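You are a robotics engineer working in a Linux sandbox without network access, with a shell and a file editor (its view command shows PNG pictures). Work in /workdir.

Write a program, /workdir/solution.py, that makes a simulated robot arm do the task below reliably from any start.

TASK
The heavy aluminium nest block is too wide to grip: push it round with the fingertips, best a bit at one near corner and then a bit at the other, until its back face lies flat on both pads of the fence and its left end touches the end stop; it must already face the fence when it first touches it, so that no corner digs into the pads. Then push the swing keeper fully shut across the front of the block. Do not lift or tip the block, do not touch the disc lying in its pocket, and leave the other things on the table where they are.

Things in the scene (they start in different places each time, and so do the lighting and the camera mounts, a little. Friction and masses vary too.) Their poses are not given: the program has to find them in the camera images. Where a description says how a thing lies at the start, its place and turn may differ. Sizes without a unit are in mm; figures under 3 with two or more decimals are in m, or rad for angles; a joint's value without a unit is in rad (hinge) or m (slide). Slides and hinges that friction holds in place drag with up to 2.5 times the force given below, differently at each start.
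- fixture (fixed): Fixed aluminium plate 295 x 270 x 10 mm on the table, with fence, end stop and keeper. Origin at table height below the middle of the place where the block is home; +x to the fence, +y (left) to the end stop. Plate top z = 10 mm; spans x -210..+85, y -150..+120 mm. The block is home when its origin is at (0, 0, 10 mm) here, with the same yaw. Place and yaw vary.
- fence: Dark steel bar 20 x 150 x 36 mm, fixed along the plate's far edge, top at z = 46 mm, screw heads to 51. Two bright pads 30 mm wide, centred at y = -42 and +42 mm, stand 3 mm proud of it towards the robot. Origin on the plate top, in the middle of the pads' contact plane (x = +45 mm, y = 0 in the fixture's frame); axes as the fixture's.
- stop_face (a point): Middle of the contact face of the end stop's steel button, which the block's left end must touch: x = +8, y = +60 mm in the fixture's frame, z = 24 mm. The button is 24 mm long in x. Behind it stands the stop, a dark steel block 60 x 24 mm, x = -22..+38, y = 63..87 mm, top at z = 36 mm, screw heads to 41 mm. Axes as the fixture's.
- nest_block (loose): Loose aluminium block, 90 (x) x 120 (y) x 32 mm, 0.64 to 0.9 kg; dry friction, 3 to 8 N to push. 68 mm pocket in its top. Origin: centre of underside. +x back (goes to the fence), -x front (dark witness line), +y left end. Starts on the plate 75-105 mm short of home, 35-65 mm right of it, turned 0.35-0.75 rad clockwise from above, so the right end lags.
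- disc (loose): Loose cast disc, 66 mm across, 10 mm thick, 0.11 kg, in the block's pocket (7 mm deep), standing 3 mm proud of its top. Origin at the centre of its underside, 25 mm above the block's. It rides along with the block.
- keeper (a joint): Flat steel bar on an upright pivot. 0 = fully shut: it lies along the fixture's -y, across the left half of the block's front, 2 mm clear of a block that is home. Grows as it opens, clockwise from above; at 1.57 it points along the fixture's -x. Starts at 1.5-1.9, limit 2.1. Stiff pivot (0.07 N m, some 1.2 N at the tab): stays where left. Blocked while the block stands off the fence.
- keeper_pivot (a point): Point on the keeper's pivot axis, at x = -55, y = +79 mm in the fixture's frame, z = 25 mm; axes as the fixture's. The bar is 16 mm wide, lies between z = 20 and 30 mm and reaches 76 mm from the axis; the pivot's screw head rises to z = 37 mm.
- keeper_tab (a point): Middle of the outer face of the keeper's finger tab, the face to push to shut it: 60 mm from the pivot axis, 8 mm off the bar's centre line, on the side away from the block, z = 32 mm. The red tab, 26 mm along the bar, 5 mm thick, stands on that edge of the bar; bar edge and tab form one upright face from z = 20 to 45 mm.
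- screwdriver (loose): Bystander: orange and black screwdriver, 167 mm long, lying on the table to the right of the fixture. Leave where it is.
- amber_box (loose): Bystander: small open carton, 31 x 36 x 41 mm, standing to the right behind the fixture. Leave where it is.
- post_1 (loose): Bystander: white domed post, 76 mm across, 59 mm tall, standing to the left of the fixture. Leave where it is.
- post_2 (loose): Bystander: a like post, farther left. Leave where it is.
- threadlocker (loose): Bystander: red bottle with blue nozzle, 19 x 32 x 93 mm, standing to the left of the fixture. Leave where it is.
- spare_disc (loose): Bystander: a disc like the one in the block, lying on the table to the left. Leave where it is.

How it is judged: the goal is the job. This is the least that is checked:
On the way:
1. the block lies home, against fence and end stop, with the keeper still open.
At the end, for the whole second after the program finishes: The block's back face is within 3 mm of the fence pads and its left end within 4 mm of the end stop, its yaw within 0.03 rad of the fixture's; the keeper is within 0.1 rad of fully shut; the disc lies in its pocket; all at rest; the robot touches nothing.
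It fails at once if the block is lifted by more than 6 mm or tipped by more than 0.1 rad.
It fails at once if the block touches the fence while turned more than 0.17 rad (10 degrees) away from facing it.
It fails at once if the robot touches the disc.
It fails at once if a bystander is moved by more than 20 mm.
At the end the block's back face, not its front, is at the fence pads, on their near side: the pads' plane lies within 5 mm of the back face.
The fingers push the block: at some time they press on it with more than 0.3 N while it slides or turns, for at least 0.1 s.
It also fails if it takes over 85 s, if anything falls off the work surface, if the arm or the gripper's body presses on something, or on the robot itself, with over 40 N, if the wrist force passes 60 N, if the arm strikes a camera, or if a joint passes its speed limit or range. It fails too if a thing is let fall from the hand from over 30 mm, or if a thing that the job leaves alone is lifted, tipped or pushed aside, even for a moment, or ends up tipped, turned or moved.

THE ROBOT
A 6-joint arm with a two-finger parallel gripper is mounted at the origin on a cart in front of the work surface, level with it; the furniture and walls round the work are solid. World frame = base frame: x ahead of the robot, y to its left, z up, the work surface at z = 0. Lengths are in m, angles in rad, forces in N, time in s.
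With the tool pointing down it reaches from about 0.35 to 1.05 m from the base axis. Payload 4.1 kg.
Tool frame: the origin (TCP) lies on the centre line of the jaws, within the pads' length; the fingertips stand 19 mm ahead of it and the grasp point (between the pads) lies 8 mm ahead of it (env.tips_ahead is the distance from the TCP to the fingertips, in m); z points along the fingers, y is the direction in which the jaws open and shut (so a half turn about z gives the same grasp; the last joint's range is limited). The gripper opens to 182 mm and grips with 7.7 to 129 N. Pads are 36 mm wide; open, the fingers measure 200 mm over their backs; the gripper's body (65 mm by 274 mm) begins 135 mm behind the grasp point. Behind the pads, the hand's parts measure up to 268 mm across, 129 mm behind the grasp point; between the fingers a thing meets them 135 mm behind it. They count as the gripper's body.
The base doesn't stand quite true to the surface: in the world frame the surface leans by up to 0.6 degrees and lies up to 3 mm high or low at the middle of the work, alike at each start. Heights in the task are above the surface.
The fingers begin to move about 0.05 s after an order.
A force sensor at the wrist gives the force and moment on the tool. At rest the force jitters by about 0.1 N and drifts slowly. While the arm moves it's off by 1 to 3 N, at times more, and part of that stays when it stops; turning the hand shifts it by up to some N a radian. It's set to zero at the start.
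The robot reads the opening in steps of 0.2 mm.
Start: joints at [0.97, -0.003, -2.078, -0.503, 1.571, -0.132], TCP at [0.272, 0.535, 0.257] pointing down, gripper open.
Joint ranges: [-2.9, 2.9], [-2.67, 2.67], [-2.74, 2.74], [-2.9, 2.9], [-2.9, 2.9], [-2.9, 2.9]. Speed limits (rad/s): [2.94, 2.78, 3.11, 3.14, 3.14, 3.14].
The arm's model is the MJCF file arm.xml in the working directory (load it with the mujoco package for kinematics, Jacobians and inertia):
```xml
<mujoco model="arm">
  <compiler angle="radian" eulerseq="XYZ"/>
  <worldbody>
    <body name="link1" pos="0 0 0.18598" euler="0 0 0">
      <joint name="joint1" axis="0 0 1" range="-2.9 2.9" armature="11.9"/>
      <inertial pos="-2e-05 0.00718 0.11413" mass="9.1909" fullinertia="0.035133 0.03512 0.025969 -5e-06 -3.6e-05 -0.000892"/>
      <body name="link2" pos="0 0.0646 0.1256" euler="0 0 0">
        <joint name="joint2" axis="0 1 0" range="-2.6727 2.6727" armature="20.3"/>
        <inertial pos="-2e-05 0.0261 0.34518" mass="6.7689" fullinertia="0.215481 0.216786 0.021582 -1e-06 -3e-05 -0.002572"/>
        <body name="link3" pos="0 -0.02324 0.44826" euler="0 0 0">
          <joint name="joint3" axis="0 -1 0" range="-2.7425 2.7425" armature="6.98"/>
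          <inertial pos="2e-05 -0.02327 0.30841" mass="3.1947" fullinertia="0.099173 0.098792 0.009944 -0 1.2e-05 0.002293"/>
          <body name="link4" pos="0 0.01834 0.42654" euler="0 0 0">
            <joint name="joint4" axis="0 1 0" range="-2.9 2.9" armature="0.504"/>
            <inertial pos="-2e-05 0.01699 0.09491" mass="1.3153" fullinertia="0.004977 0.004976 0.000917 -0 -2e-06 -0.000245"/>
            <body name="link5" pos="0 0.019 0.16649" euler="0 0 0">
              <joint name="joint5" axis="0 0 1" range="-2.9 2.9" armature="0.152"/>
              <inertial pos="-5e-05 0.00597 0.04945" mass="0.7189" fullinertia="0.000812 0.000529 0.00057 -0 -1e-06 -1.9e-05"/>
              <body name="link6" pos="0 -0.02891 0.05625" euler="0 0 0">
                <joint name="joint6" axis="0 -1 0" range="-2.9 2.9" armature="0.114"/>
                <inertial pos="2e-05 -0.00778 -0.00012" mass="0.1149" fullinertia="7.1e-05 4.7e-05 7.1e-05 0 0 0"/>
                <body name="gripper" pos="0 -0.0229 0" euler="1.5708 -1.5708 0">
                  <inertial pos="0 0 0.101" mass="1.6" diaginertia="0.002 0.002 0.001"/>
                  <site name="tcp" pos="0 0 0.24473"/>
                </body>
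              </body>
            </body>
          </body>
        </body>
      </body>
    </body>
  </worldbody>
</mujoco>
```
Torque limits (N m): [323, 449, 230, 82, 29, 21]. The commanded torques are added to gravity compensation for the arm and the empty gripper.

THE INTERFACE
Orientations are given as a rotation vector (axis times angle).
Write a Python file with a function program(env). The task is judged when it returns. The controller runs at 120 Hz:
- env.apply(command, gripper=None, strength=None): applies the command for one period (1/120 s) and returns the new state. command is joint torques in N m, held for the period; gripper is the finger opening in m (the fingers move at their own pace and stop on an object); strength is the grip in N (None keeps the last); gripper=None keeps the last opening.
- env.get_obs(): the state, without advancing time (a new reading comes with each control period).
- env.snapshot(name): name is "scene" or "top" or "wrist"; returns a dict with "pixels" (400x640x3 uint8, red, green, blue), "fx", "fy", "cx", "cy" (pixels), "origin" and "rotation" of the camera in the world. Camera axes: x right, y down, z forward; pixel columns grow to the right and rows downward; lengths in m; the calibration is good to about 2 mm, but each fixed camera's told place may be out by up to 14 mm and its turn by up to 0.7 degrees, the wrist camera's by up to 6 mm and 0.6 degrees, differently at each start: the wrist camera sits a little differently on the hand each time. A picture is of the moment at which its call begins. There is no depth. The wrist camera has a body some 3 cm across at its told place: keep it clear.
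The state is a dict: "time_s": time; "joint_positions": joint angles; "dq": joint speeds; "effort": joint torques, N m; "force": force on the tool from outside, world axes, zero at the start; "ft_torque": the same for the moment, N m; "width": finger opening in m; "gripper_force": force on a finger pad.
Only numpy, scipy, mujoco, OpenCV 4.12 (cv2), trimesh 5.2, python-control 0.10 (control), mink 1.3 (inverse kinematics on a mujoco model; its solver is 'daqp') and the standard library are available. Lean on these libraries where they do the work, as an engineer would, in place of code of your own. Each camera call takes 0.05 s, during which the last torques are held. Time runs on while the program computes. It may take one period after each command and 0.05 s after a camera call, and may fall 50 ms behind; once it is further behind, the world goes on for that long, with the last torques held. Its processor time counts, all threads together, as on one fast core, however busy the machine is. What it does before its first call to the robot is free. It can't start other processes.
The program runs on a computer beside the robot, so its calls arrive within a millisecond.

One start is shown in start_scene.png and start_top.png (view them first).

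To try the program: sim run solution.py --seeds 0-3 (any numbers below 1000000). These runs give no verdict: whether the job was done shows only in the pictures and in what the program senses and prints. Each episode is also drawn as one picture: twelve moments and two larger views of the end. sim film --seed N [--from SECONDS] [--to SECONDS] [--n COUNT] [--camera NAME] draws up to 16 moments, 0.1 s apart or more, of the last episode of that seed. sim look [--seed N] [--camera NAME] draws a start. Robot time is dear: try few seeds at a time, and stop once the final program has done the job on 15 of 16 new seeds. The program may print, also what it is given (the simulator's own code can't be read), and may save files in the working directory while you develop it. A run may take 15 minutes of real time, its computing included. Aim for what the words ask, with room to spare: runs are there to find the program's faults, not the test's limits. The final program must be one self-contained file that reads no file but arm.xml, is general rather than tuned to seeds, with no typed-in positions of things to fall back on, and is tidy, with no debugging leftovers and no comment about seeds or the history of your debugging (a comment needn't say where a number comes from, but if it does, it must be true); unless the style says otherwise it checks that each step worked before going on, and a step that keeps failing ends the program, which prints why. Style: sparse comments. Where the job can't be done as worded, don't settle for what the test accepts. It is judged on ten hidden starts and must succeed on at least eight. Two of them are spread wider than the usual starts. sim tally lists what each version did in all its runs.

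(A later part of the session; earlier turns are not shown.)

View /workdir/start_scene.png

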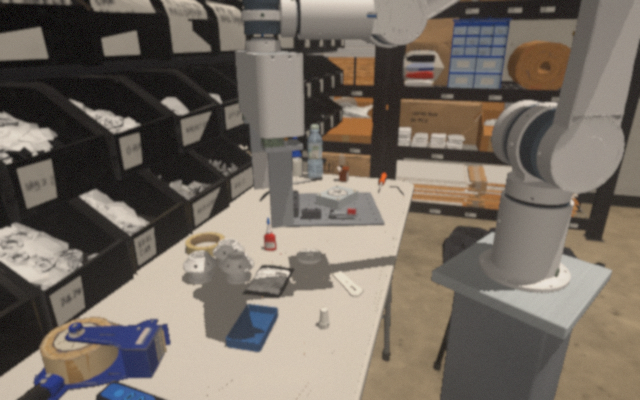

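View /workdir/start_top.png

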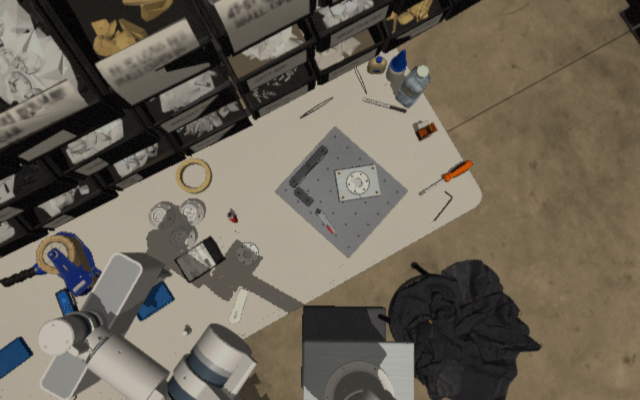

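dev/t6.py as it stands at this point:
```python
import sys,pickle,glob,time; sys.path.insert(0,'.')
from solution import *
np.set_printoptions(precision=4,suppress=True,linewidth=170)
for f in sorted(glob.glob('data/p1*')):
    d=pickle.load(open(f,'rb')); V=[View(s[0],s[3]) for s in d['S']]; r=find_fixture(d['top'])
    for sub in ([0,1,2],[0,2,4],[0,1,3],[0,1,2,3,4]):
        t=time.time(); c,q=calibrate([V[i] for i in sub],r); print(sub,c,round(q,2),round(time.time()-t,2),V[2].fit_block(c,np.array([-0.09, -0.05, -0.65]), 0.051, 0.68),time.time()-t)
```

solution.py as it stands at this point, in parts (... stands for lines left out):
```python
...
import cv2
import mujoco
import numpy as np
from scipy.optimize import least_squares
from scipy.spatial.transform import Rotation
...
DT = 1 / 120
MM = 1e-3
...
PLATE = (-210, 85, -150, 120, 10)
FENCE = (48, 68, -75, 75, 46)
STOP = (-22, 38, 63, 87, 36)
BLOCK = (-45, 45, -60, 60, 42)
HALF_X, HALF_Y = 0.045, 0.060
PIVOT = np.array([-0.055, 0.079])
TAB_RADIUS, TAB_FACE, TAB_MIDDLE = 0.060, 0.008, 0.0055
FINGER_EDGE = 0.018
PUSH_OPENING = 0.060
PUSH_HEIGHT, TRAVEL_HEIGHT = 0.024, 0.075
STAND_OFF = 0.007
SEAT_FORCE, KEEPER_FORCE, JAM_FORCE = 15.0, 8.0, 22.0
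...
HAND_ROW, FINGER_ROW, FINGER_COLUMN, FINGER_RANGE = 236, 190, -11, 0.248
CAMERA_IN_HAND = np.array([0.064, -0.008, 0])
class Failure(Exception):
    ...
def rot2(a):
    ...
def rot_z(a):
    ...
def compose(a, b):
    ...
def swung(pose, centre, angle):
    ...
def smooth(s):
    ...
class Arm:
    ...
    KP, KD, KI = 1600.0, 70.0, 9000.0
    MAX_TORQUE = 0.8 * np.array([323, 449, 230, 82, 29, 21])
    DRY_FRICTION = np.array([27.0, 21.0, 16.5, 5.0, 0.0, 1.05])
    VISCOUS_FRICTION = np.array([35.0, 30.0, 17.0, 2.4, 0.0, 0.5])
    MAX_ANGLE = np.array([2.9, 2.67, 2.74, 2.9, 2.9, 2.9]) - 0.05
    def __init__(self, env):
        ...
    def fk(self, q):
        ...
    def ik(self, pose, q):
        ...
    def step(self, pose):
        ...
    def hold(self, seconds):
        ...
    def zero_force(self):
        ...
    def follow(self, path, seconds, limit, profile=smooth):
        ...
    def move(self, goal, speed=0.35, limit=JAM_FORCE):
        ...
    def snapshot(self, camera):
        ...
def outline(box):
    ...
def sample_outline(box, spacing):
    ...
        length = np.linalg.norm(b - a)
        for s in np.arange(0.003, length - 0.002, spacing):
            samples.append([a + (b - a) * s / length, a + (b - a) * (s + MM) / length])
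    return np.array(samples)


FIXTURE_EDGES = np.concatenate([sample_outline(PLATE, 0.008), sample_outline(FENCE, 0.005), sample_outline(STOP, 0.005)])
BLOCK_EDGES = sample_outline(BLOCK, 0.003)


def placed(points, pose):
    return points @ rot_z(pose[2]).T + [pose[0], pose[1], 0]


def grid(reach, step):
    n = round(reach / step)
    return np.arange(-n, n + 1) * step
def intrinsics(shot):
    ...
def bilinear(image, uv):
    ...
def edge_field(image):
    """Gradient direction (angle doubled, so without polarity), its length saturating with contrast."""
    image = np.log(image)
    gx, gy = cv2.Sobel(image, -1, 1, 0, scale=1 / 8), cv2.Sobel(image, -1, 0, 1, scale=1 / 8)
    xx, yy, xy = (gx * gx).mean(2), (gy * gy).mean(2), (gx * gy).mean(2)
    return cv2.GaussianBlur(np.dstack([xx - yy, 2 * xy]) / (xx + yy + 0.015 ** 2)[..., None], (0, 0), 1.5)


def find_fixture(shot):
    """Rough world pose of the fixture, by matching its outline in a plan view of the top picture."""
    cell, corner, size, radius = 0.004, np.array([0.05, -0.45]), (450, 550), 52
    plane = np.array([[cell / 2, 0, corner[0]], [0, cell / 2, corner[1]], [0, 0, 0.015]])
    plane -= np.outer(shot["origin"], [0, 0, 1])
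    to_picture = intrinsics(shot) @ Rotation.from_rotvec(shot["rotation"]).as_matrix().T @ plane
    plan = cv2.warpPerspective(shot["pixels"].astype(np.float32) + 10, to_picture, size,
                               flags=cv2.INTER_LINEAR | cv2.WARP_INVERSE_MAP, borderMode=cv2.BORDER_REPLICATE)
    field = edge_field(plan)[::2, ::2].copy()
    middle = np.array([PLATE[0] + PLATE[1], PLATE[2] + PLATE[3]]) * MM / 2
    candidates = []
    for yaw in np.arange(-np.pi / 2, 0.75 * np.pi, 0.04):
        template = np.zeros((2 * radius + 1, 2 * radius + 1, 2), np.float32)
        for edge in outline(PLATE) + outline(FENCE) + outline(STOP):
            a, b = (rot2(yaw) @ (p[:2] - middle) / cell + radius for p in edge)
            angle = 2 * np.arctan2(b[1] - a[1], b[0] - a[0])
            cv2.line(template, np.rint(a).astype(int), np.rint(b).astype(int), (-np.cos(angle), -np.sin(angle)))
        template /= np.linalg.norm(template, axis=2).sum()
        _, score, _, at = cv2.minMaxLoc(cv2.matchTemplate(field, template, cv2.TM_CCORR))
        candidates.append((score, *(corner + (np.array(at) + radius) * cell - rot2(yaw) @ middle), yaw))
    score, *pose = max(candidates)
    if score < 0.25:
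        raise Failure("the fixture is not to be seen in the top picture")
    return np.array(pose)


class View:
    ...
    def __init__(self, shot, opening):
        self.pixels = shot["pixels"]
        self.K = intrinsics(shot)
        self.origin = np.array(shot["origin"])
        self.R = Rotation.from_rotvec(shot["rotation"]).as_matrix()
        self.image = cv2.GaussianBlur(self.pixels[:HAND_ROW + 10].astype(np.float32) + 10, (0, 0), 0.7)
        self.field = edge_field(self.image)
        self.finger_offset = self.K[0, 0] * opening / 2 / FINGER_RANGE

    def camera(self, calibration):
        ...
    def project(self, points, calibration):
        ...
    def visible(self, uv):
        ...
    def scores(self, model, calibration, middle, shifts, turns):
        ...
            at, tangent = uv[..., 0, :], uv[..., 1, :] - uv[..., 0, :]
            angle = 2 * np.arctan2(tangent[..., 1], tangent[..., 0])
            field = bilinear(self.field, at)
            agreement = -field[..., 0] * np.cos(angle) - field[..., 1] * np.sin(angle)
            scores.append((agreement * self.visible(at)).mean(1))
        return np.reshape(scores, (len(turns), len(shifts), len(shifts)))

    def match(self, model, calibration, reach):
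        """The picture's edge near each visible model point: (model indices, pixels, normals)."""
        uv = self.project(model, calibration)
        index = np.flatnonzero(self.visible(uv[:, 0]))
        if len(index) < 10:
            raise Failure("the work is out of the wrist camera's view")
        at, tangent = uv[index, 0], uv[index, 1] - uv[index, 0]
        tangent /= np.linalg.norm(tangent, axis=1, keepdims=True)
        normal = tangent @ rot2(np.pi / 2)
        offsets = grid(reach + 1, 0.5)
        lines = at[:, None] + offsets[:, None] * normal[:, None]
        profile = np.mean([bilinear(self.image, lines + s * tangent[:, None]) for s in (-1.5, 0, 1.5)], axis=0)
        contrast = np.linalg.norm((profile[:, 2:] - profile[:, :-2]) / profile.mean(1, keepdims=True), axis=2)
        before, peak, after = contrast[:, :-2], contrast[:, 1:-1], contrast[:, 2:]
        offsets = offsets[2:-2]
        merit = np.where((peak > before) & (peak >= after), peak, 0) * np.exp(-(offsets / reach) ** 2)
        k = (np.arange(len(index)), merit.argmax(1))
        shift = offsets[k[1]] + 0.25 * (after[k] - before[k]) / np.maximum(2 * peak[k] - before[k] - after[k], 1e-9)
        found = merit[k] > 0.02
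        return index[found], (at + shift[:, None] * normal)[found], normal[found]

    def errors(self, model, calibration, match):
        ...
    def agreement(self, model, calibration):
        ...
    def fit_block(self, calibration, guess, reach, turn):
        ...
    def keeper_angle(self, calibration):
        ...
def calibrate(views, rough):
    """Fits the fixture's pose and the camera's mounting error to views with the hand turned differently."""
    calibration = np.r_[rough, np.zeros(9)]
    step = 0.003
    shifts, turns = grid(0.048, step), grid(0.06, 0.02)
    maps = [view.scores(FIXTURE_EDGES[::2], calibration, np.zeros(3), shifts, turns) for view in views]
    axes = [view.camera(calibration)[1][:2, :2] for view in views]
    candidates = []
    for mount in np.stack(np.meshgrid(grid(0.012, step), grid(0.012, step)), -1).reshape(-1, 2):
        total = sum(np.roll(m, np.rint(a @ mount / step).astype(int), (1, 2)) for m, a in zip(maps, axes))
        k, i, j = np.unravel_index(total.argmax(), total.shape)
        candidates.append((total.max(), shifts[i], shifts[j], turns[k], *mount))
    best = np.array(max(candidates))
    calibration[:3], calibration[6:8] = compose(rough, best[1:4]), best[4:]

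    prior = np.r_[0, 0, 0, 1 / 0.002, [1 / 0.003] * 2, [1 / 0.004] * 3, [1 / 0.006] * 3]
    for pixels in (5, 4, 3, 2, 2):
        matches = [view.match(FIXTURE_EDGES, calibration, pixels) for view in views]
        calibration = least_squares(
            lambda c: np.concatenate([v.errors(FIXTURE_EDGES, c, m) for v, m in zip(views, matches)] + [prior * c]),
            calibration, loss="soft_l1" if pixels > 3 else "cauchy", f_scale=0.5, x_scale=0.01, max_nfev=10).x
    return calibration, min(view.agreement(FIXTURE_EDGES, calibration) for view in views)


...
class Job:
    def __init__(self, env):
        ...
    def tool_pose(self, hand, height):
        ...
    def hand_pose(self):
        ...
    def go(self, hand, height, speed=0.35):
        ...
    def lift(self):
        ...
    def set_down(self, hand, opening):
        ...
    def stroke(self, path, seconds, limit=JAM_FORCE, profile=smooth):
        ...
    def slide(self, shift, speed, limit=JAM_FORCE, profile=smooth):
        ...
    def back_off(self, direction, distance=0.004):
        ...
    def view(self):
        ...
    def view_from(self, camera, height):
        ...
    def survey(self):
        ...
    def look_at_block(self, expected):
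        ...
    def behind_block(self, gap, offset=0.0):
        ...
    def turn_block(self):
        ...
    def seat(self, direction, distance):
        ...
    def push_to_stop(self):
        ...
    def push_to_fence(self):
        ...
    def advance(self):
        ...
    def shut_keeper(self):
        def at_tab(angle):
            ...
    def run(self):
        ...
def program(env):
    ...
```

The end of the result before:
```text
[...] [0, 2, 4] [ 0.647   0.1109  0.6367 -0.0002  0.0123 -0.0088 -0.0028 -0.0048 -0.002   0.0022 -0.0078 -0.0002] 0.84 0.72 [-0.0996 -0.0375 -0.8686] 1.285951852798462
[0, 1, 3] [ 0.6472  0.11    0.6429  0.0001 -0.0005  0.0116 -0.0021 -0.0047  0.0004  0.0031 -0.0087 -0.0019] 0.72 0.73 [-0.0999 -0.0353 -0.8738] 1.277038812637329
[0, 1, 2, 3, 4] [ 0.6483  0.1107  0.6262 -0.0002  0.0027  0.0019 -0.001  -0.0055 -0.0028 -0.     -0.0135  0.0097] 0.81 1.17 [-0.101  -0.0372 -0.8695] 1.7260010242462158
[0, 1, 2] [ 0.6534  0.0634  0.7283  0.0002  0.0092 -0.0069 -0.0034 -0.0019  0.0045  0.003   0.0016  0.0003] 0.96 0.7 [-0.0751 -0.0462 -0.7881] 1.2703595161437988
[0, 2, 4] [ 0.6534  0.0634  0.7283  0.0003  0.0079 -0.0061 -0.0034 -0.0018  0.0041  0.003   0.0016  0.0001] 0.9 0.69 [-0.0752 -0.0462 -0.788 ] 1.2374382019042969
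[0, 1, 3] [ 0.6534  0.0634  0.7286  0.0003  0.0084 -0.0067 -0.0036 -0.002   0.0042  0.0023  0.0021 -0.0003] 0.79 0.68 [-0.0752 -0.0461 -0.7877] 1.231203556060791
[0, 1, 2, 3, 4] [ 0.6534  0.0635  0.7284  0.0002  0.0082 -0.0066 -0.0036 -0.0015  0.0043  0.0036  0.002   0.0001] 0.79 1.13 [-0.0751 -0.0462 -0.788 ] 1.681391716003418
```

```bash
cd /workdir; cat > dev/t7.py <<'E'
import sys,pickle,glob,time; sys.path.insert(0,'.')
from solution import *
np.set_printoptions(precision=1,suppress=True,linewidth=170)
out=[]
for f in sorted(glob.glob('data/p1*')):
    d=pickle.load(open(f,'rb')); V=[View(s[0],s[3]) for s in d['S']]; r=find_fixture(d['top'])
    c,q=calibrate([V[i] for i in (0,2,4)],r); col=[]
    for v in (V[0],V[2]):
        X,Y=np.meshgrid(np.arange(-230,100,.5),np.arange(140,-170,-.5))
        uv=v.project(np.dstack([X,Y,X*0+10])*MM,c); im=bilinear(v.pixels[...,::-1].copy(),uv)
        g=np.log(im.mean(2)+10); b=cv2.GaussianBlur(g,(0,0),9)-cv2.GaussianBlur(g,(0,0),3.5)
        pk=(b==cv2.dilate(b,np.ones((21,21))))&(b>.13)
        P=np.c_[X[pk],Y[pk]]; print(sorted(map(tuple,P.tolist())))
        col.append(cv2.convertScaleAbs(im,alpha=1.4))
    out.append(np.vstack(col))
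cv2.imwrite('dev/o.png',np.hstack(out))
E
OMP_NUM_THREADS=1 python dev/t7.py
```

View /workdir/dev/o.png

```text
[(-230.0, -117.0), (-206.5, -80.0), (-206.5, 32.5), (-188.0, -82.0), (-188.0, -37.5), (-188.0, 7.0), (-188.0, 51.5), (-187.5, 95.0), (-155.0, -65.0), (-152.5, -6.5), (-150.5, -91.0), (-143.0, -17.0), (-139.0, -35.0), (-137.5, -125.5), (-137.5, 7.0), (-137.5, 51.0), (-137.5, 95.0), (-131.0, -26.0), (-126.0, 96.0), (-122.0, 80.0), (-118.5, -37.0), (-116.5, -53.5), (-113.0, -29.5), (-112.0, 79.0), (-109.5, -139.0), (-106.5, -80.5), (-106.5, 94.5), (-103.5, -123.5), (-98.5, -31.5), (-97.5, 77.5), (-89.5, 76.5), (-89.0, 8.5), (-87.0, -126.0), (-87.0, 51.0), (-87.0, 96.5), (-78.5, -85.0), (-78.0, 75.5), (-73.5, 7.0), (-70.0, -36.5), (-65.0, -107.0), (-60.0, -63.0), (-59.5, 72.5), (-54.5, 85.5), (-37.5, 51.0), (-37.5, 95.5), (-37.0, -125.5), (-37.0, 7.0), (-36.5, -81.5), (-34.5, 140.0), (-21.5, -52.0), (-19.5, 84.0), (-18.5, 66.0), (-8.0, -57.0), (-4.5, 65.5), (-3.0, 82.5), (5.0, 132.0), (5.5, -161.0), (10.0, 61.5), (12.5, 51.0), (12.5, 94.0), (13.0, -125.5), (13.0, -81.0), (13.0, -37.0), (13.0, 7.0), (31.5, 65.5), (32.0, 82.5), (40.0, -169.5), (41.5, 89.5), (49.0, -46.0), (49.0, -38.5), (49.0, 39.0), (49.0, 49.5), (50.0, -159.5), (51.0, -63.0), (51.0, -13.0), (51.0, 4.5), (51.0, 25.0), (51.0, 63.5), (51.5, -24.5), (52.0, 122.5), (54.0, -74.5), (55.0, 75.5), (58.0, -45.5), (58.0, -35.0), (58.0, 45.5), (59.0, -111.5), (62.5, 95.5), (66.5, -109.0), (67.0, 119.5), (71.0, 0.5), (71.0, 69.0), (71.5, -68.5), (76.0, 79.0), (76.5, -78.5), (88.0, -123.0), (99.5, 113.0)]
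[(-230.0, -126.0), (-208.0, 47.0), (-188.0, -132.0), (-187.5, -82.0), (-187.5, -38.0), (-187.5, 6.5), (-187.5, 50.5), (-187.5, 95.0), (-172.0, -134.5), (-155.5, -137.0), (-155.0, -65.5), (-138.5, -36.0), (-137.5, 6.5), (-137.5, 95.0), (-137.0, -126.0), (-137.0, 51.0), (-132.5, -140.5), (-126.0, -141.5), (-122.5, 95.5), (-116.5, -54.5), (-112.5, -31.0), (-108.0, 140.0), (-106.5, -81.5), (-106.0, -144.5), (-105.5, 94.5), (-103.0, -124.5), (-99.5, -94.0), (-98.0, -32.5), (-90.5, -69.0), (-89.5, -147.0), (-89.0, 8.0), (-87.0, 50.5), (-86.5, -126.5), (-86.5, 95.5), (-83.0, -148.0), (-81.5, -95.5), (-78.0, -86.0), (-74.0, 135.0), (-73.0, 6.0), (-70.0, -37.5), (-66.5, -150.5), (-60.0, -64.0), (-59.5, 119.0), (-59.0, -81.0), (-58.0, 109.0), (-57.5, 83.5), (-53.0, -152.5), (-53.0, 71.5), (-36.5, -126.0), (-36.5, -82.0), (-36.5, 6.5), (-36.5, 50.5), (-35.0, 130.5), (-32.5, 73.5), (-21.5, -52.5), (-18.5, 126.5), (-17.5, 65.5), (-4.5, 65.0), (-3.0, 82.5), (-1.5, 107.5), (13.0, 93.5), (13.5, -125.5), (13.5, -81.5), (13.5, -37.5), (13.5, 6.5), (13.5, 50.5), (23.0, 119.5), (29.5, 65.0), (31.5, 81.0), (31.5, 118.0), (35.5, 65.0), (41.5, 76.5), (42.0, 89.0), (43.0, 116.0), (49.5, -54.0), (49.5, -46.5), (49.5, 39.5), (49.5, 48.5), (51.5, -9.5), (51.5, 0.5), (51.5, 23.5), (52.0, -25.5), (54.5, -75.0), (55.0, 74.0), (58.0, -55.5), (58.0, -45.5), (58.0, -37.5), (58.5, -169.5), (63.0, -125.5), (63.0, 94.5), (66.5, 112.5), (71.0, -69.0), (71.0, -0.5), (71.5, 68.5), (75.0, 28.0), (76.0, 41.5), (76.5, -79.0), (76.5, 55.0), (77.0, -38.0), (99.5, 107.5)]
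[(-210.5, -143.5), (-209.5, 115.0), (-206.5, -119.5), (-206.5, -90.0), (-187.5, -126.0), (-187.5, -81.0), (-187.5, -37.0), (-187.5, 7.0), (-187.5, 51.5), (-187.5, 95.5), (-172.5, -31.5), (-169.5, -46.0), (-168.5, -68.0), (-161.0, -22.0), (-155.5, -83.5), (-151.0, 95.5), (-145.5, -9.0), (-138.0, -49.5), (-138.0, -31.5), (-137.0, -125.5), (-137.0, 7.5), (-137.0, 51.0), (-136.5, 95.5), (-134.5, -58.5), (-134.0, -22.0), (-133.5, -109.5), (-131.0, -41.5), (-129.5, -65.5), (-126.5, -12.5), (-126.0, 7.5), (-124.5, 103.0), (-123.0, -87.0), (-119.5, 13.0), (-119.0, 85.5), (-118.5, -105.5), (-117.5, -16.0), (-116.0, -65.5), (-109.5, -169.5), (-105.5, 99.5), (-103.0, -49.0), (-101.0, 82.0), (-99.0, -30.5), (-98.0, -3.5), (-98.0, 31.5), (-97.0, -77.0), (-89.0, -15.5), (-87.5, -65.0), (-87.0, 51.0), (-86.5, -125.5), (-86.0, 24.5), (-81.0, 78.0), (-74.0, -40.0), (-73.0, -17.5), (-72.0, -62.0), (-68.0, -25.5), (-67.0, -53.0), (-59.5, 73.0), (-53.0, 85.0), (-36.5, -125.5), (-36.5, -81.5), (-36.5, 7.0), (-36.5, 51.0), (-36.5, 95.5), (-35.5, -35.0), (-22.5, 140.0), (-18.5, 84.5), (-18.0, 66.5), (-9.0, 79.5), (-4.0, 65.5), (-2.0, 82.5), (13.5, -125.5), (13.5, -81.5), (13.5, -37.0), (13.5, 7.0), (13.5, 51.0), (13.5, 95.0), (15.0, 61.0), (25.0, 80.0), (26.0, 133.0), (30.0, 65.5), (33.0, 82.5), (42.5, 89.5), (52.0, -64.0), (52.0, -13.5), (52.0, 63.5), (52.5, -162.5), (52.5, 9.5), (52.5, 24.5), (56.5, -75.5), (56.5, -25.0), (56.5, 75.5), (59.0, -112.5), (59.0, -52.5), (59.0, -40.5), (59.0, 38.0), (59.0, 48.0), (63.5, 95.5), (66.5, -110.0), (72.5, -69.0), (72.5, 0.0), (72.5, 69.0), (77.5, -79.5), (77.5, 79.0), (90.0, -126.0), (99.5, 122.5)]
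[(-230.0, -143.0), (-230.0, 11.0), (-224.0, -5.5), (-210.0, 113.0), (-207.0, 55.0), (-192.0, -146.5), (-187.5, -126.0), (-187.5, -81.5), (-187.5, 7.0), (-187.0, -37.5), (-187.0, 51.0), (-187.0, 95.5), (-171.0, -29.5), (-169.5, -45.5), (-164.5, -72.5), (-160.0, -20.5), (-155.5, -150.0), (-150.5, 95.0), (-150.0, -90.0), (-146.5, -9.0), (-145.5, -111.5), (-143.5, -97.0), (-138.5, -47.5), (-138.5, -32.0), (-137.0, -126.0), (-137.0, 7.0), (-137.0, 51.0), (-136.5, 95.5), (-135.5, -56.5), (-133.0, -110.0), (-131.0, -41.0), (-129.5, -65.0), (-127.0, -11.5), (-125.0, 103.5), (-123.0, 11.0), (-122.5, 86.0), (-118.5, -105.0), (-117.5, -15.5), (-116.0, -65.0), (-111.0, 83.5), (-105.0, -3.0), (-105.0, 99.5), (-103.0, -48.5), (-100.0, 30.5), (-99.5, -29.5), (-99.5, 81.5), (-95.0, -76.0), (-93.0, -4.0), (-89.0, -15.0), (-87.5, -64.5), (-86.5, -126.0), (-86.5, 51.0), (-86.5, 79.0), (-86.0, 25.0), (-76.0, -66.0), (-76.0, 76.5), (-74.0, -39.5), (-73.5, 140.0), (-73.0, -17.0), (-68.5, -55.5), (-68.5, -24.0), (-65.5, -33.5), (-65.0, 89.0), (-58.5, 72.5), (-49.5, 140.0), (-36.5, -126.0), (-36.5, -81.5), (-36.5, 6.5), (-36.5, 51.0), (-35.5, -34.5), (-31.0, 135.0), (-19.0, 82.5), (-17.5, 66.0), (-9.5, 80.0), (-4.5, 131.5), (-3.5, 65.5), (-2.0, 83.0), (11.0, 140.0), (13.5, -125.5), (13.5, -81.5), (14.0, 50.5), (14.0, 94.5), (14.5, -37.5), (14.5, 6.5), (24.5, 80.0), (30.0, 65.5), (33.0, 83.0), (42.5, 90.0), (46.5, -169.5), (52.0, -63.5), (52.0, -7.0), (52.0, 7.0), (52.0, 63.5), (52.5, -24.5), (56.0, -75.0), (56.0, 25.5), (56.5, 76.0), (58.0, 134.5), (59.0, -49.0), (59.0, -40.5), (59.0, 44.0), (63.5, -125.5), (63.5, 95.0), (72.0, 0.5), (72.0, 69.5), (72.5, -68.0), (73.5, 133.0), (77.0, 79.5), (77.5, -78.5), (82.0, 116.5), (87.0, 131.5), (99.5, 130.5)]
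[(-230.0, -160.5), (-219.0, -161.5), (-206.5, -55.5), (-203.5, 117.5), (-200.0, -164.5), (-188.0, -125.5), (-188.0, -81.5), (-188.0, -37.0), (-188.0, 7.0), (-188.0, 51.0), (-188.0, 95.5), (-165.0, -169.5), (-147.0, 140.0), (-143.0, -59.5), (-138.5, -82.5), (-138.0, -125.5), (-138.0, -37.0), (-138.0, 95.5), (-137.5, 7.0), (-137.5, 51.0), (-128.0, 85.5), (-109.5, 70.5), (-108.5, 86.5), (-105.0, -52.0), (-103.5, -22.0), (-100.5, 133.0), (-98.5, 2.5), (-97.5, -79.0), (-95.5, 71.5), (-93.5, -25.5), (-90.5, 131.5), (-89.0, 10.5), (-88.0, -75.0), (-87.5, -115.0), (-87.5, 51.5), (-87.5, 95.0), (-75.0, 25.5), (-74.5, 73.0), (-66.0, -84.0), (-65.5, 17.5), (-65.0, -22.5), (-59.5, -71.5), (-58.0, 72.5), (-54.5, 86.5), (-48.0, -45.5), (-37.5, -125.0), (-37.5, 51.5), (-37.5, 95.5), (-36.5, 7.5), (-36.0, -80.5), (-20.0, -8.5), (-20.0, 85.0), (-18.5, 67.0), (-14.0, 120.0), (-10.0, -38.0), (-5.0, 66.5), (-3.0, 84.5), (2.5, 117.5), (9.0, 116.5), (11.5, -81.5), (13.0, -125.5), (13.0, -37.0), (13.0, 7.0), (13.0, 51.0), (13.0, 94.5), (15.5, 70.0), (17.0, 62.5), (28.5, 66.5), (31.5, 84.0), (32.5, 113.0), (41.5, 91.0), (46.0, 111.0), (49.0, -44.5), (49.0, 47.5), (51.5, -63.0), (51.5, -13.0), (51.5, -0.5), (51.5, 15.0), (52.0, -23.5), (52.0, 66.0), (53.0, -73.0), (53.5, 26.0), (55.0, 76.5), (56.0, 109.5), (57.5, -46.5), (57.5, -36.5), (57.5, 46.0), (62.5, -125.0), (63.0, 95.0), (66.5, -169.5), (71.5, -67.5), (71.5, 2.0), (71.5, 71.0), (72.5, -126.5), (76.0, 81.0), (76.5, -77.5), (77.0, -55.5), (77.0, -30.0), (77.0, -16.5), (77.0, 24.0), (77.0, 36.5), (77.0, 49.0), (82.5, -125.0), (99.5, 103.0)]
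[(-230.0, -149.0), (-207.0, 72.0), (-206.5, 116.5), (-188.0, -81.5), (-188.0, 51.0), (-187.5, -125.5), (-187.5, -37.5), (-187.5, 7.0), (-187.5, 95.5), (-185.0, -154.0), (-157.5, 140.0), (-143.0, -59.0), (-138.5, -82.0), (-138.0, -37.0), (-137.5, -125.5), (-137.5, 7.0), (-137.5, 51.0), (-137.5, 95.5), (-128.5, 85.5), (-118.0, -17.0), (-109.0, -66.5), (-108.0, 87.0), (-105.5, -51.5), (-104.0, -162.5), (-103.0, -21.5), (-100.0, -77.0), (-97.0, 4.0), (-94.0, -25.5), (-90.5, 132.5), (-88.5, -75.0), (-88.0, -114.5), (-87.5, 51.0), (-87.5, 95.0), (-78.5, -85.0), (-78.0, -61.5), (-78.0, 73.0), (-75.0, 26.0), (-68.5, -84.5), (-66.0, 18.0), (-65.5, -22.5), (-60.0, -71.5), (-59.5, 73.0), (-58.5, 84.5), (-48.5, -45.5), (-42.5, 110.5), (-41.0, 120.5), (-39.0, 131.5), (-38.0, -169.5), (-37.5, 52.0), (-37.0, -125.5), (-37.0, -81.5), (-37.0, 7.5), (-19.0, 131.5), (-17.0, 67.0), (-10.5, -38.0), (-4.5, 67.0), (-4.0, 84.5), (10.5, 70.5), (13.0, -125.5), (13.0, -81.5), (13.0, -37.0), (13.0, 7.0), (13.0, 50.5), (13.0, 95.0), (18.5, 129.0), (31.0, 84.5), (35.0, 66.5), (41.5, 126.5), (42.0, 91.0), (47.5, 117.5), (49.0, -48.0), (49.0, 40.0), (52.0, -23.5), (52.0, 3.5), (52.0, 66.0), (52.5, -64.0), (52.5, -11.5), (52.5, 10.5), (53.5, -73.5), (53.5, 26.0), (54.5, 75.5), (54.5, 125.0), (57.5, -48.0), (57.5, -39.5), (57.5, 46.5), (57.5, 54.5), (59.5, 116.0), (63.0, -125.5), (63.0, 95.5), (67.0, 115.5), (70.0, 123.5), (70.5, 2.5), (70.5, 71.5), (71.0, -67.0), (75.5, -77.0), (76.0, 81.0), (76.5, -46.5), (76.5, -40.0), (76.5, -33.5), (76.5, -26.5), (76.5, -20.0), (76.5, -13.0), (76.5, 23.0), (76.5, 51.5), (78.0, 122.5), (93.0, 121.0), (99.5, 112.0)]
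```

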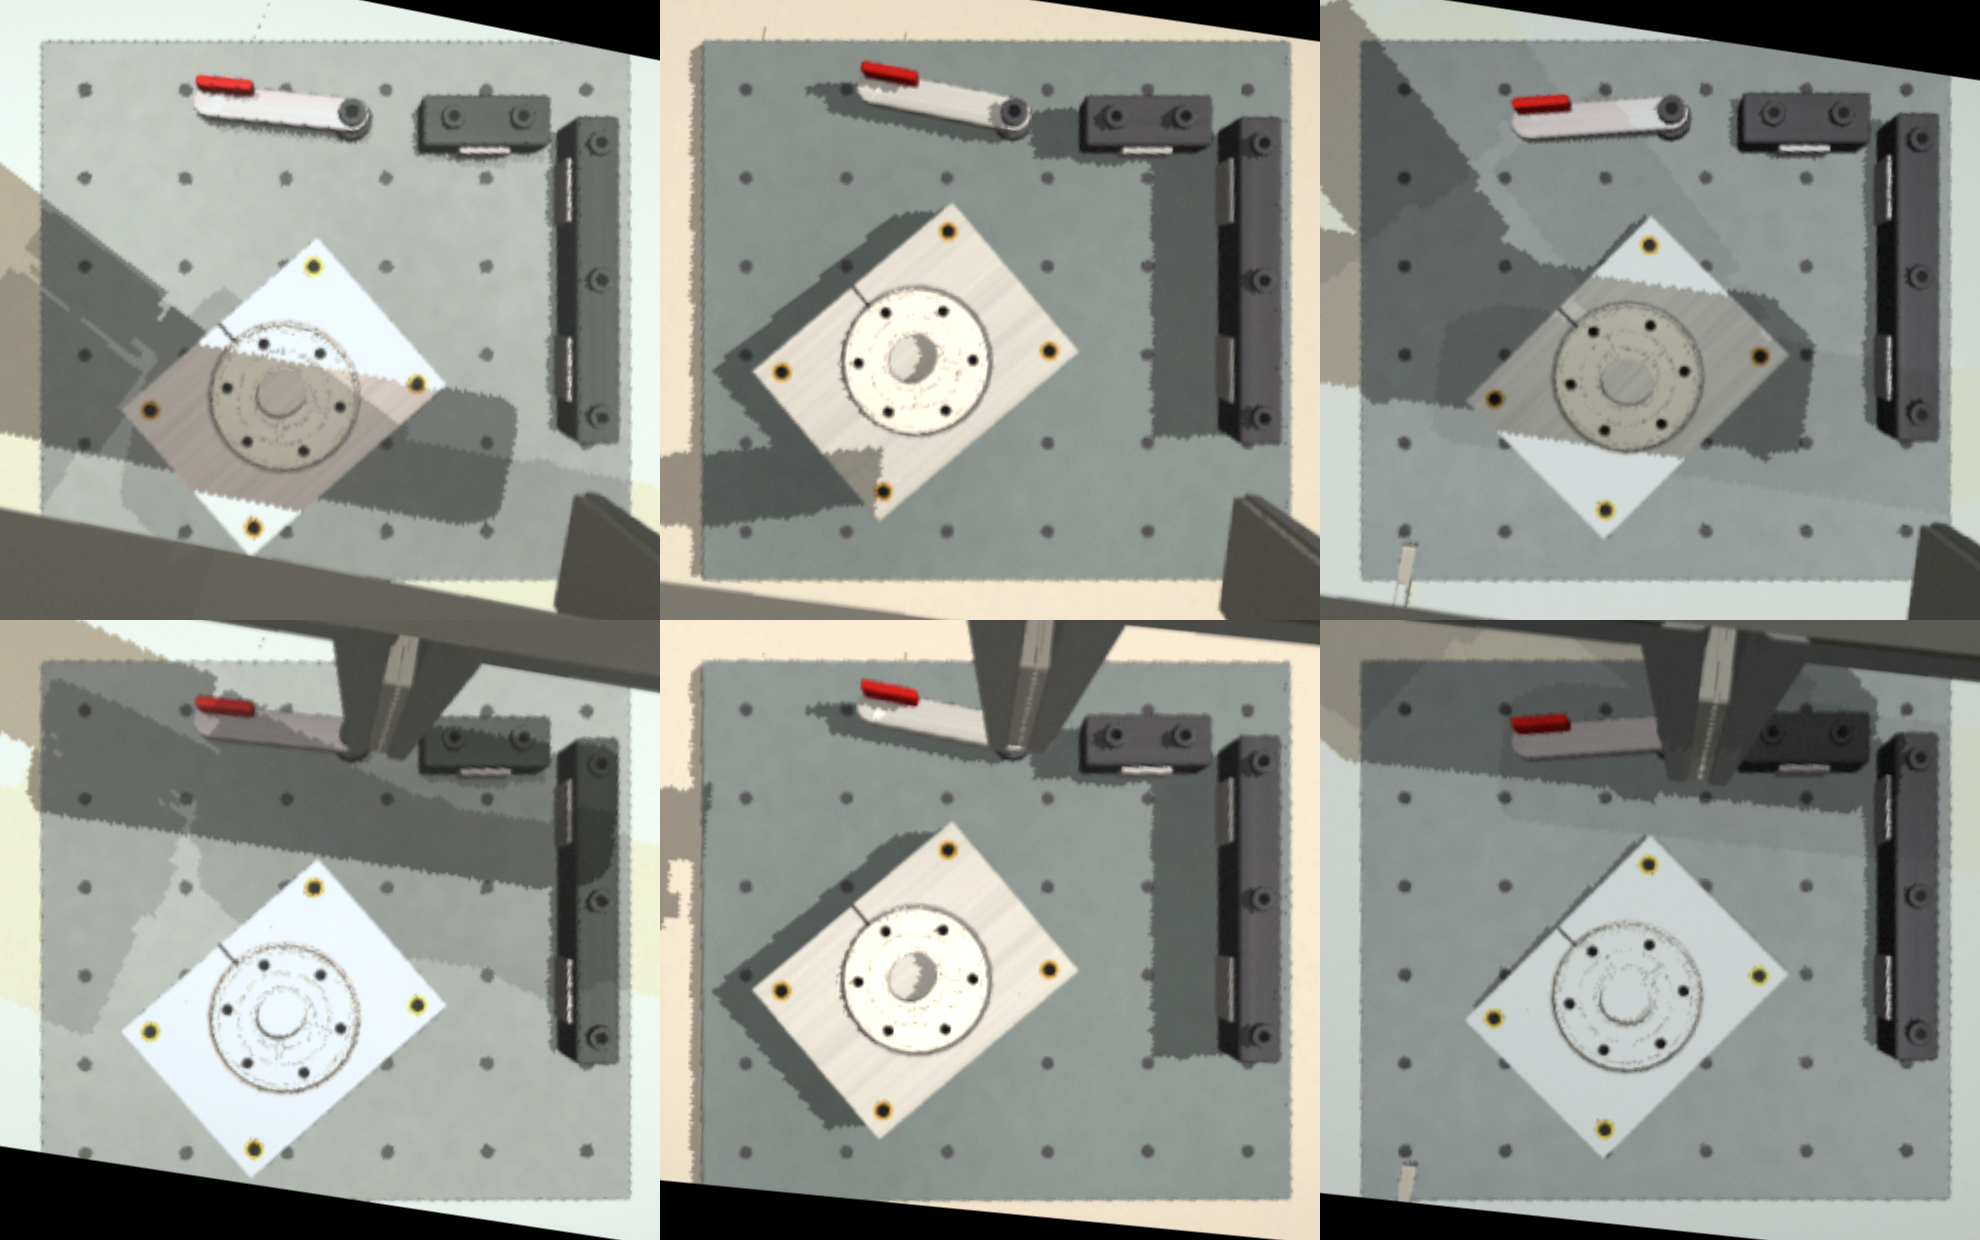

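```bash
cd /workdir; python - <<'E'
s=open('solution.py').read()
s=s.replace('''BLOCK_EDGES = sample_outline(BLOCK, 0.003)
''','''BLOCK_EDGES = sample_outline(BLOCK, 0.003)
PLATE_HOLES = np.array([(x, y, PLATE[4]) for x in np.linspace(-187.5, 62.5, 6) for y in np.linspace(-125.5, 95.5, 6)
                        if x < FENCE[0] or abs(y) > 90]) * MM
''')
s=s.replace('''def find_fixture(shot):''','''def spot_field(image):
    """Response to small dark spots, from 0 to 1: the lesser curvature of the log brightness."""
    grey = cv2.GaussianBlur(np.log(image.mean(2)), (0, 0), 1.8)
    xx, yy, xy = (cv2.Sobel(grey, -1, dx, dy, scale=1 / 4) for dx, dy in ((2, 0), (0, 2), (1, 1)))
    curvature = np.maximum((xx + yy) / 2 - np.hypot((xx - yy) / 2, xy), 0)
    return curvature / (curvature + 0.015)


def find_fixture(shot):''')
s=s.replace('''        self.field = edge_field(self.image)
        self.finger''','''        self.field = edge_field(self.image)
        self.spots = spot_field(self.image)
        self.finger''')
s=s.replace('''    def match(self, model''','''    def hole_scores(self, calibration, shifts, turns):
        offsets = np.stack(np.meshgrid(shifts, shifts, [0], indexing="ij"), -1).reshape(-1, 1, 3)
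        spots = cv2.dilate(self.spots, np.ones((3, 3)))
        uv = [self.project(placed(PLATE_HOLES, [0, 0, turn]) + offsets, calibration) for turn in turns]
        return np.reshape([(bilinear(spots, at) * self.visible(at)).mean(1) for at in uv], (-1, len(shifts), len(shifts)))

    def match_holes(self, calibration, reach):
        """The dark spot near each visible hole of the plate: (holes, pixels)."""
        uv = self.project(PLATE_HOLES, calibration)
        holes, pixels = [], []
        for hole, (u, v) in zip(PLATE_HOLES[self.visible(uv)], np.rint(uv[self.visible(uv)]).astype(int)):
            _, peak, _, at = cv2.minMaxLoc(self.spots[v - reach:v + reach + 1, u - reach:u + reach + 1])
            u, v = u + at[0] - reach, v + at[1] - reach
            if peak > 0.35:
                m = cv2.moments(np.maximum(self.spots[v - 2:v + 3, u - 2:u + 3] - 0.7 * peak, 0))
                holes.append(hole)
                pixels.append([u - 2 + m["m10"] / m["m00"], v - 2 + m["m01"] / m["m00"]])
        return np.reshape(holes, (-1, 3)), np.reshape(pixels, (-1, 2))

    def match(self, model''')
s=s.replace('''    maps = [view.scores(FIXTURE_EDGES[::2], calibration, np.zeros(3), shifts, turns) for view in views]''','''    maps = [view.scores(FIXTURE_EDGES[::2], calibration, np.zeros(3), shifts, turns)
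            + view.hole_scores(calibration, shifts, turns) for view in views]''')
a=s.index('    for pixels in (5, 4, 3, 2, 2):'); b=s.index('    return calibration, min(')
s=s[:a]+'''
    def residuals(c, holes, edges):
        return np.concatenate([prior * c]
                              + [2 * (view.project(h, c) - uv).ravel() for view, (h, uv) in zip(views, holes)]
                              + [0.5 * view.errors(FIXTURE_EDGES, c, m) for view, m in zip(views, edges)])

    for reach, with_edges in ((4, False), (4, False), (3, True), (2, True)):
        holes = [view.match_holes(calibration, reach) for view in views]
        edges = [view.match(FIXTURE_EDGES, calibration, 2) for view in views if with_edges]
        calibration = least_squares(residuals, calibration, args=(holes, edges), loss="soft_l1",
                                    x_scale=0.01, max_nfev=12).x
'''+s[b:]
open('solution.py','w').write(s)
E
cat >> dev/t6.py <<'E'
    for v in V:
        h,uv=v.match_holes(c,2); e=v.project(h,c)-uv; print('   ',len(h),np.median(abs(e),0),e.mean(0),v.agreement(FIXTURE_EDGES,c))
E
OMP_NUM_THREADS=1 python dev/t6.py
```

```text
[0, 1, 2] [ 0.5957  0.1819  0.6582 -0.0006  0.0035 -0.0014 -0.0015  0.0011 -0.0028  0.0017  0.0007  0.0001] 0.86 0.82 [-0.0869 -0.0539 -0.8506] 1.2878837585449219
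[0, 2, 4] [ 0.5957  0.1819  0.6593 -0.0006  0.0038 -0.0021 -0.001   0.0028 -0.0023  0.0059 -0.0002 -0.0012] 0.8 0.53 [-0.0869 -0.0538 -0.8506] 0.9725055694580078
[0, 1, 3] [ 0.5959  0.1818  0.6573 -0.0006  0.0071 -0.0022 -0.0014  0.0019 -0.0023  0.0038  0.0007  0.0006] 0.81 0.69 [-0.087  -0.0537 -0.85  ] 1.1368443965911865
[0, 1, 2, 3, 4] [ 0.5958  0.1819  0.6579 -0.0006  0.0071 -0.0027 -0.001   0.0026 -0.0021  0.0055 -0.0003  0.0001] 0.79 0.9 [-0.0869 -0.0538 -0.8503] 1.4215502738952637
    24 [0.1575 0.1995] [ 0.0675 -0.0253] 0.8547486033519553
    22 [0.1675 0.1468] [0.0017 0.0314] 0.9747899159663865
    23 [0.1889 0.1657] [-0.106  -0.0708] 0.7876712328767124
    19 [0.2451 0.268 ] [-0.0286 -0.0567] 0.8188405797101449
    17 [0.3203 0.4717] [ 0.1408 -0.1099] 0.9166666666666666
[0, 1, 2] [ 0.6477  0.1114  0.6377 -0.0003  0.0017 -0.0004 -0.0025 -0.0051 -0.0025  0.0009 -0.0083 -0.0011] 0.82 0.53 [-0.1008 -0.0373 -0.8693] 0.9349544048309326
[0, 2, 4] [ 0.6476  0.1114  0.6382 -0.0004  0.0019 -0.0008 -0.0022 -0.0045 -0.0023  0.0024 -0.0089 -0.0016] 0.84 0.53 [-0.1008 -0.0373 -0.8694] 0.9410367012023926
[0, 1, 3] [ 0.6478  0.1113  0.6379 -0.0003  0.0029 -0.0001 -0.0023 -0.0048 -0.0022  0.0015 -0.0083 -0.0019] 0.82 0.54 [-0.1009 -0.0371 -0.8687] 0.9469170570373535
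[0, 1, 2, 3, 4] [ 0.6478  0.1113  0.6358 -0.0003  0.0034 -0.0001 -0.002  -0.0045 -0.0022  0.0023 -0.0097  0.0002] 0.8 0.99 [-0.1008 -0.0372 -0.869 ] 1.383927583694458
    22 [0.157  0.1297] [-0.0596  0.0522] 0.8296703296703297
    19 [0.1036 0.0977] [-0.0136  0.1464] 0.9831932773109243
    22 [0.1086 0.1236] [ 0.1181 -0.1345] 0.8040540540540541
    16 [0.2724 0.2303] [-0.0852  0.0243] 0.9366197183098591
    15 [0.1291 0.1706] [ 0.1609 -0.1092] 0.8857142857142857
[0, 1, 2] [ 0.6535  0.0635  0.7286  0.0007  0.0023 -0.0025 -0.0032 -0.0022  0.0034  0.0017  0.0012  0.0003] 0.94 0.55 [-0.0755 -0.0461 -0.7886] 1.0016436576843262
[0, 2, 4] [ 0.6534  0.0635  0.729   0.0008  0.0033 -0.0031 -0.0039 -0.0009  0.0039  0.0051  0.0029  0.0003] 0.91 0.55 [-0.0754 -0.0461 -0.7886] 0.967710018157959
[0, 1, 3] [ 0.6536  0.0634  0.7287  0.0008  0.0039 -0.0034 -0.0039 -0.0016  0.0037  0.003   0.0031  0.    ] 0.8 0.56 [-0.0755 -0.0459 -0.7879] 0.9693169593811035
[0, 1, 2, 3, 4] [ 0.6535  0.0634  0.7283  0.0007  0.0043 -0.0039 -0.004  -0.001   0.004   0.0047  0.0029  0.0006] 0.79 0.92 [-0.0754 -0.046  -0.7883] 1.3761985301971436
    25 [0.2587 0.1518] [-0.0109 -0.0528] 0.8837209302325582
    18 [0.1764 0.2873] [-0.014  0.099] 0.9833333333333333
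    20 [0.176 0.142] [-0.0153 -0.0396] 0.9370629370629371
    16 [0.3799 0.3224] [0.1791 0.1541] 0.7943262411347518
    15 [0.2745 0.4856] [ 0.1466 -0.0201] 0.9305555555555556
```

```bash
cd /workdir; cat > dev/run.sh <<'E'
cd /workdir; cat solution.py dev/hook.py > dev/dbg.py; sim run dev/dbg.py --seeds $1
E
cat > dev/pl.py <<'E'
import sys,pickle,numpy as np,matplotlib; matplotlib.use('Agg'); import matplotlib.pyplot as P
d=pickle.load(open(sys.argv[1],'rb')); L=d['log']; c=d['cal']; a=c[2]; R=np.array([[np.cos(a),-np.sin(a)],[np.sin(a),np.cos(a)]])
if len(sys.argv)>2: L=L[(L[:,0]>float(sys.argv[2]))&(L[:,0]<float(sys.argv[3]))]
t=L[:,0]; f,ax=P.subplots(5,1,figsize=(18,12),sharex=True)
ax[0].plot(t,(L[:,5:7]-c[:2])@R*1e3); ax[0].plot(t,L[:,7]*1e3); ax[0].set_ylabel('xyz')
ax[1].plot(t,(L[:,5:7]-L[:,1:3])@R*1e3); ax[1].plot(t,(L[:,7]-L[:,3])*1e3); ax[1].plot(t,((L[:,8]-L[:,4]+np.pi)%(2*np.pi)-np.pi)*100); ax[1].set_ylabel('err')
ax[2].plot(t,L[:,9:11]@R); ax[2].plot(t,L[:,11]); ax[2].set_ylabel('F')
ax[3].plot(t,L[:,14]); ax[3].set_ylabel('Mz'); ax[4].plot(t,L[:,4]-a); ax[4].plot(t,L[:,20])
for x in ax: x.grid()
P.tight_layout(); P.savefig('dev/o.png',dpi=100)
E
sh dev/run.sh 4
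```

```text
seed 4: ran (46.51 s, 0.81 s of it while the program computed)
  peaks (forces smoothed over 0.04 s; joint_speed as a share of its limit): {'wrist_N': 22.59, 'joint_speed': 0.66}
  printed:
      cal [0.5837 0.1869 0.6292] (array([ 0.596 ,  0.1815,  0.6502, -0.0006,  0.0054, -0.0033, -0.002 ,  0.0017, -0.0026,  0.0032,  0.0002,  0.0081]), np.float64(0.8833333333333333))
      t=6.0 exp [-90.   -50.    -0.65] got (array([-86.736, -54.033,  -0.85 ]), 1.0)
      keeper 1.6658329287142437
      t=11.7 exp [-77.183 -67.152  -0.638] got (array([-76.564, -66.682,  -0.637]), 1.0)
      t=14.0 exp [-64.465 -77.474  -0.425] got (array([-64.022, -77.42 ,  -0.424]), 0.93)
      t=16.3 exp [-49.931 -85.406  -0.212] got (array([-49.513, -85.532,  -0.212]), 0.95)
      t=18.6 exp [-34.097 -90.355   0.   ] got (array([-33.652, -90.316,   0.   ]), 0.94)
      t=20.3 exp [-15.    -90.316   0.   ] got (array([-14.599, -90.217,   0.   ]), 0.9)
      t=32.8 exp [-14.599   0.      0.   ] got (array([-14.592,   0.247,   0.001]), 0.96)
      t=34.8 exp [0. 0. 0.] got (array([ 0.536,  0.212, -0.001]), 0.82)
      keeper -0.0054533463258606835
      t=45.2 exp [ 0.536  0.212 -0.001] got (array([ 0.31 ,  0.097, -0.003]), 0.82)
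    data/r_119_36.pkl
seed 4 drawn, picture: /workdir/pics/film_6_4.png
1 run
```

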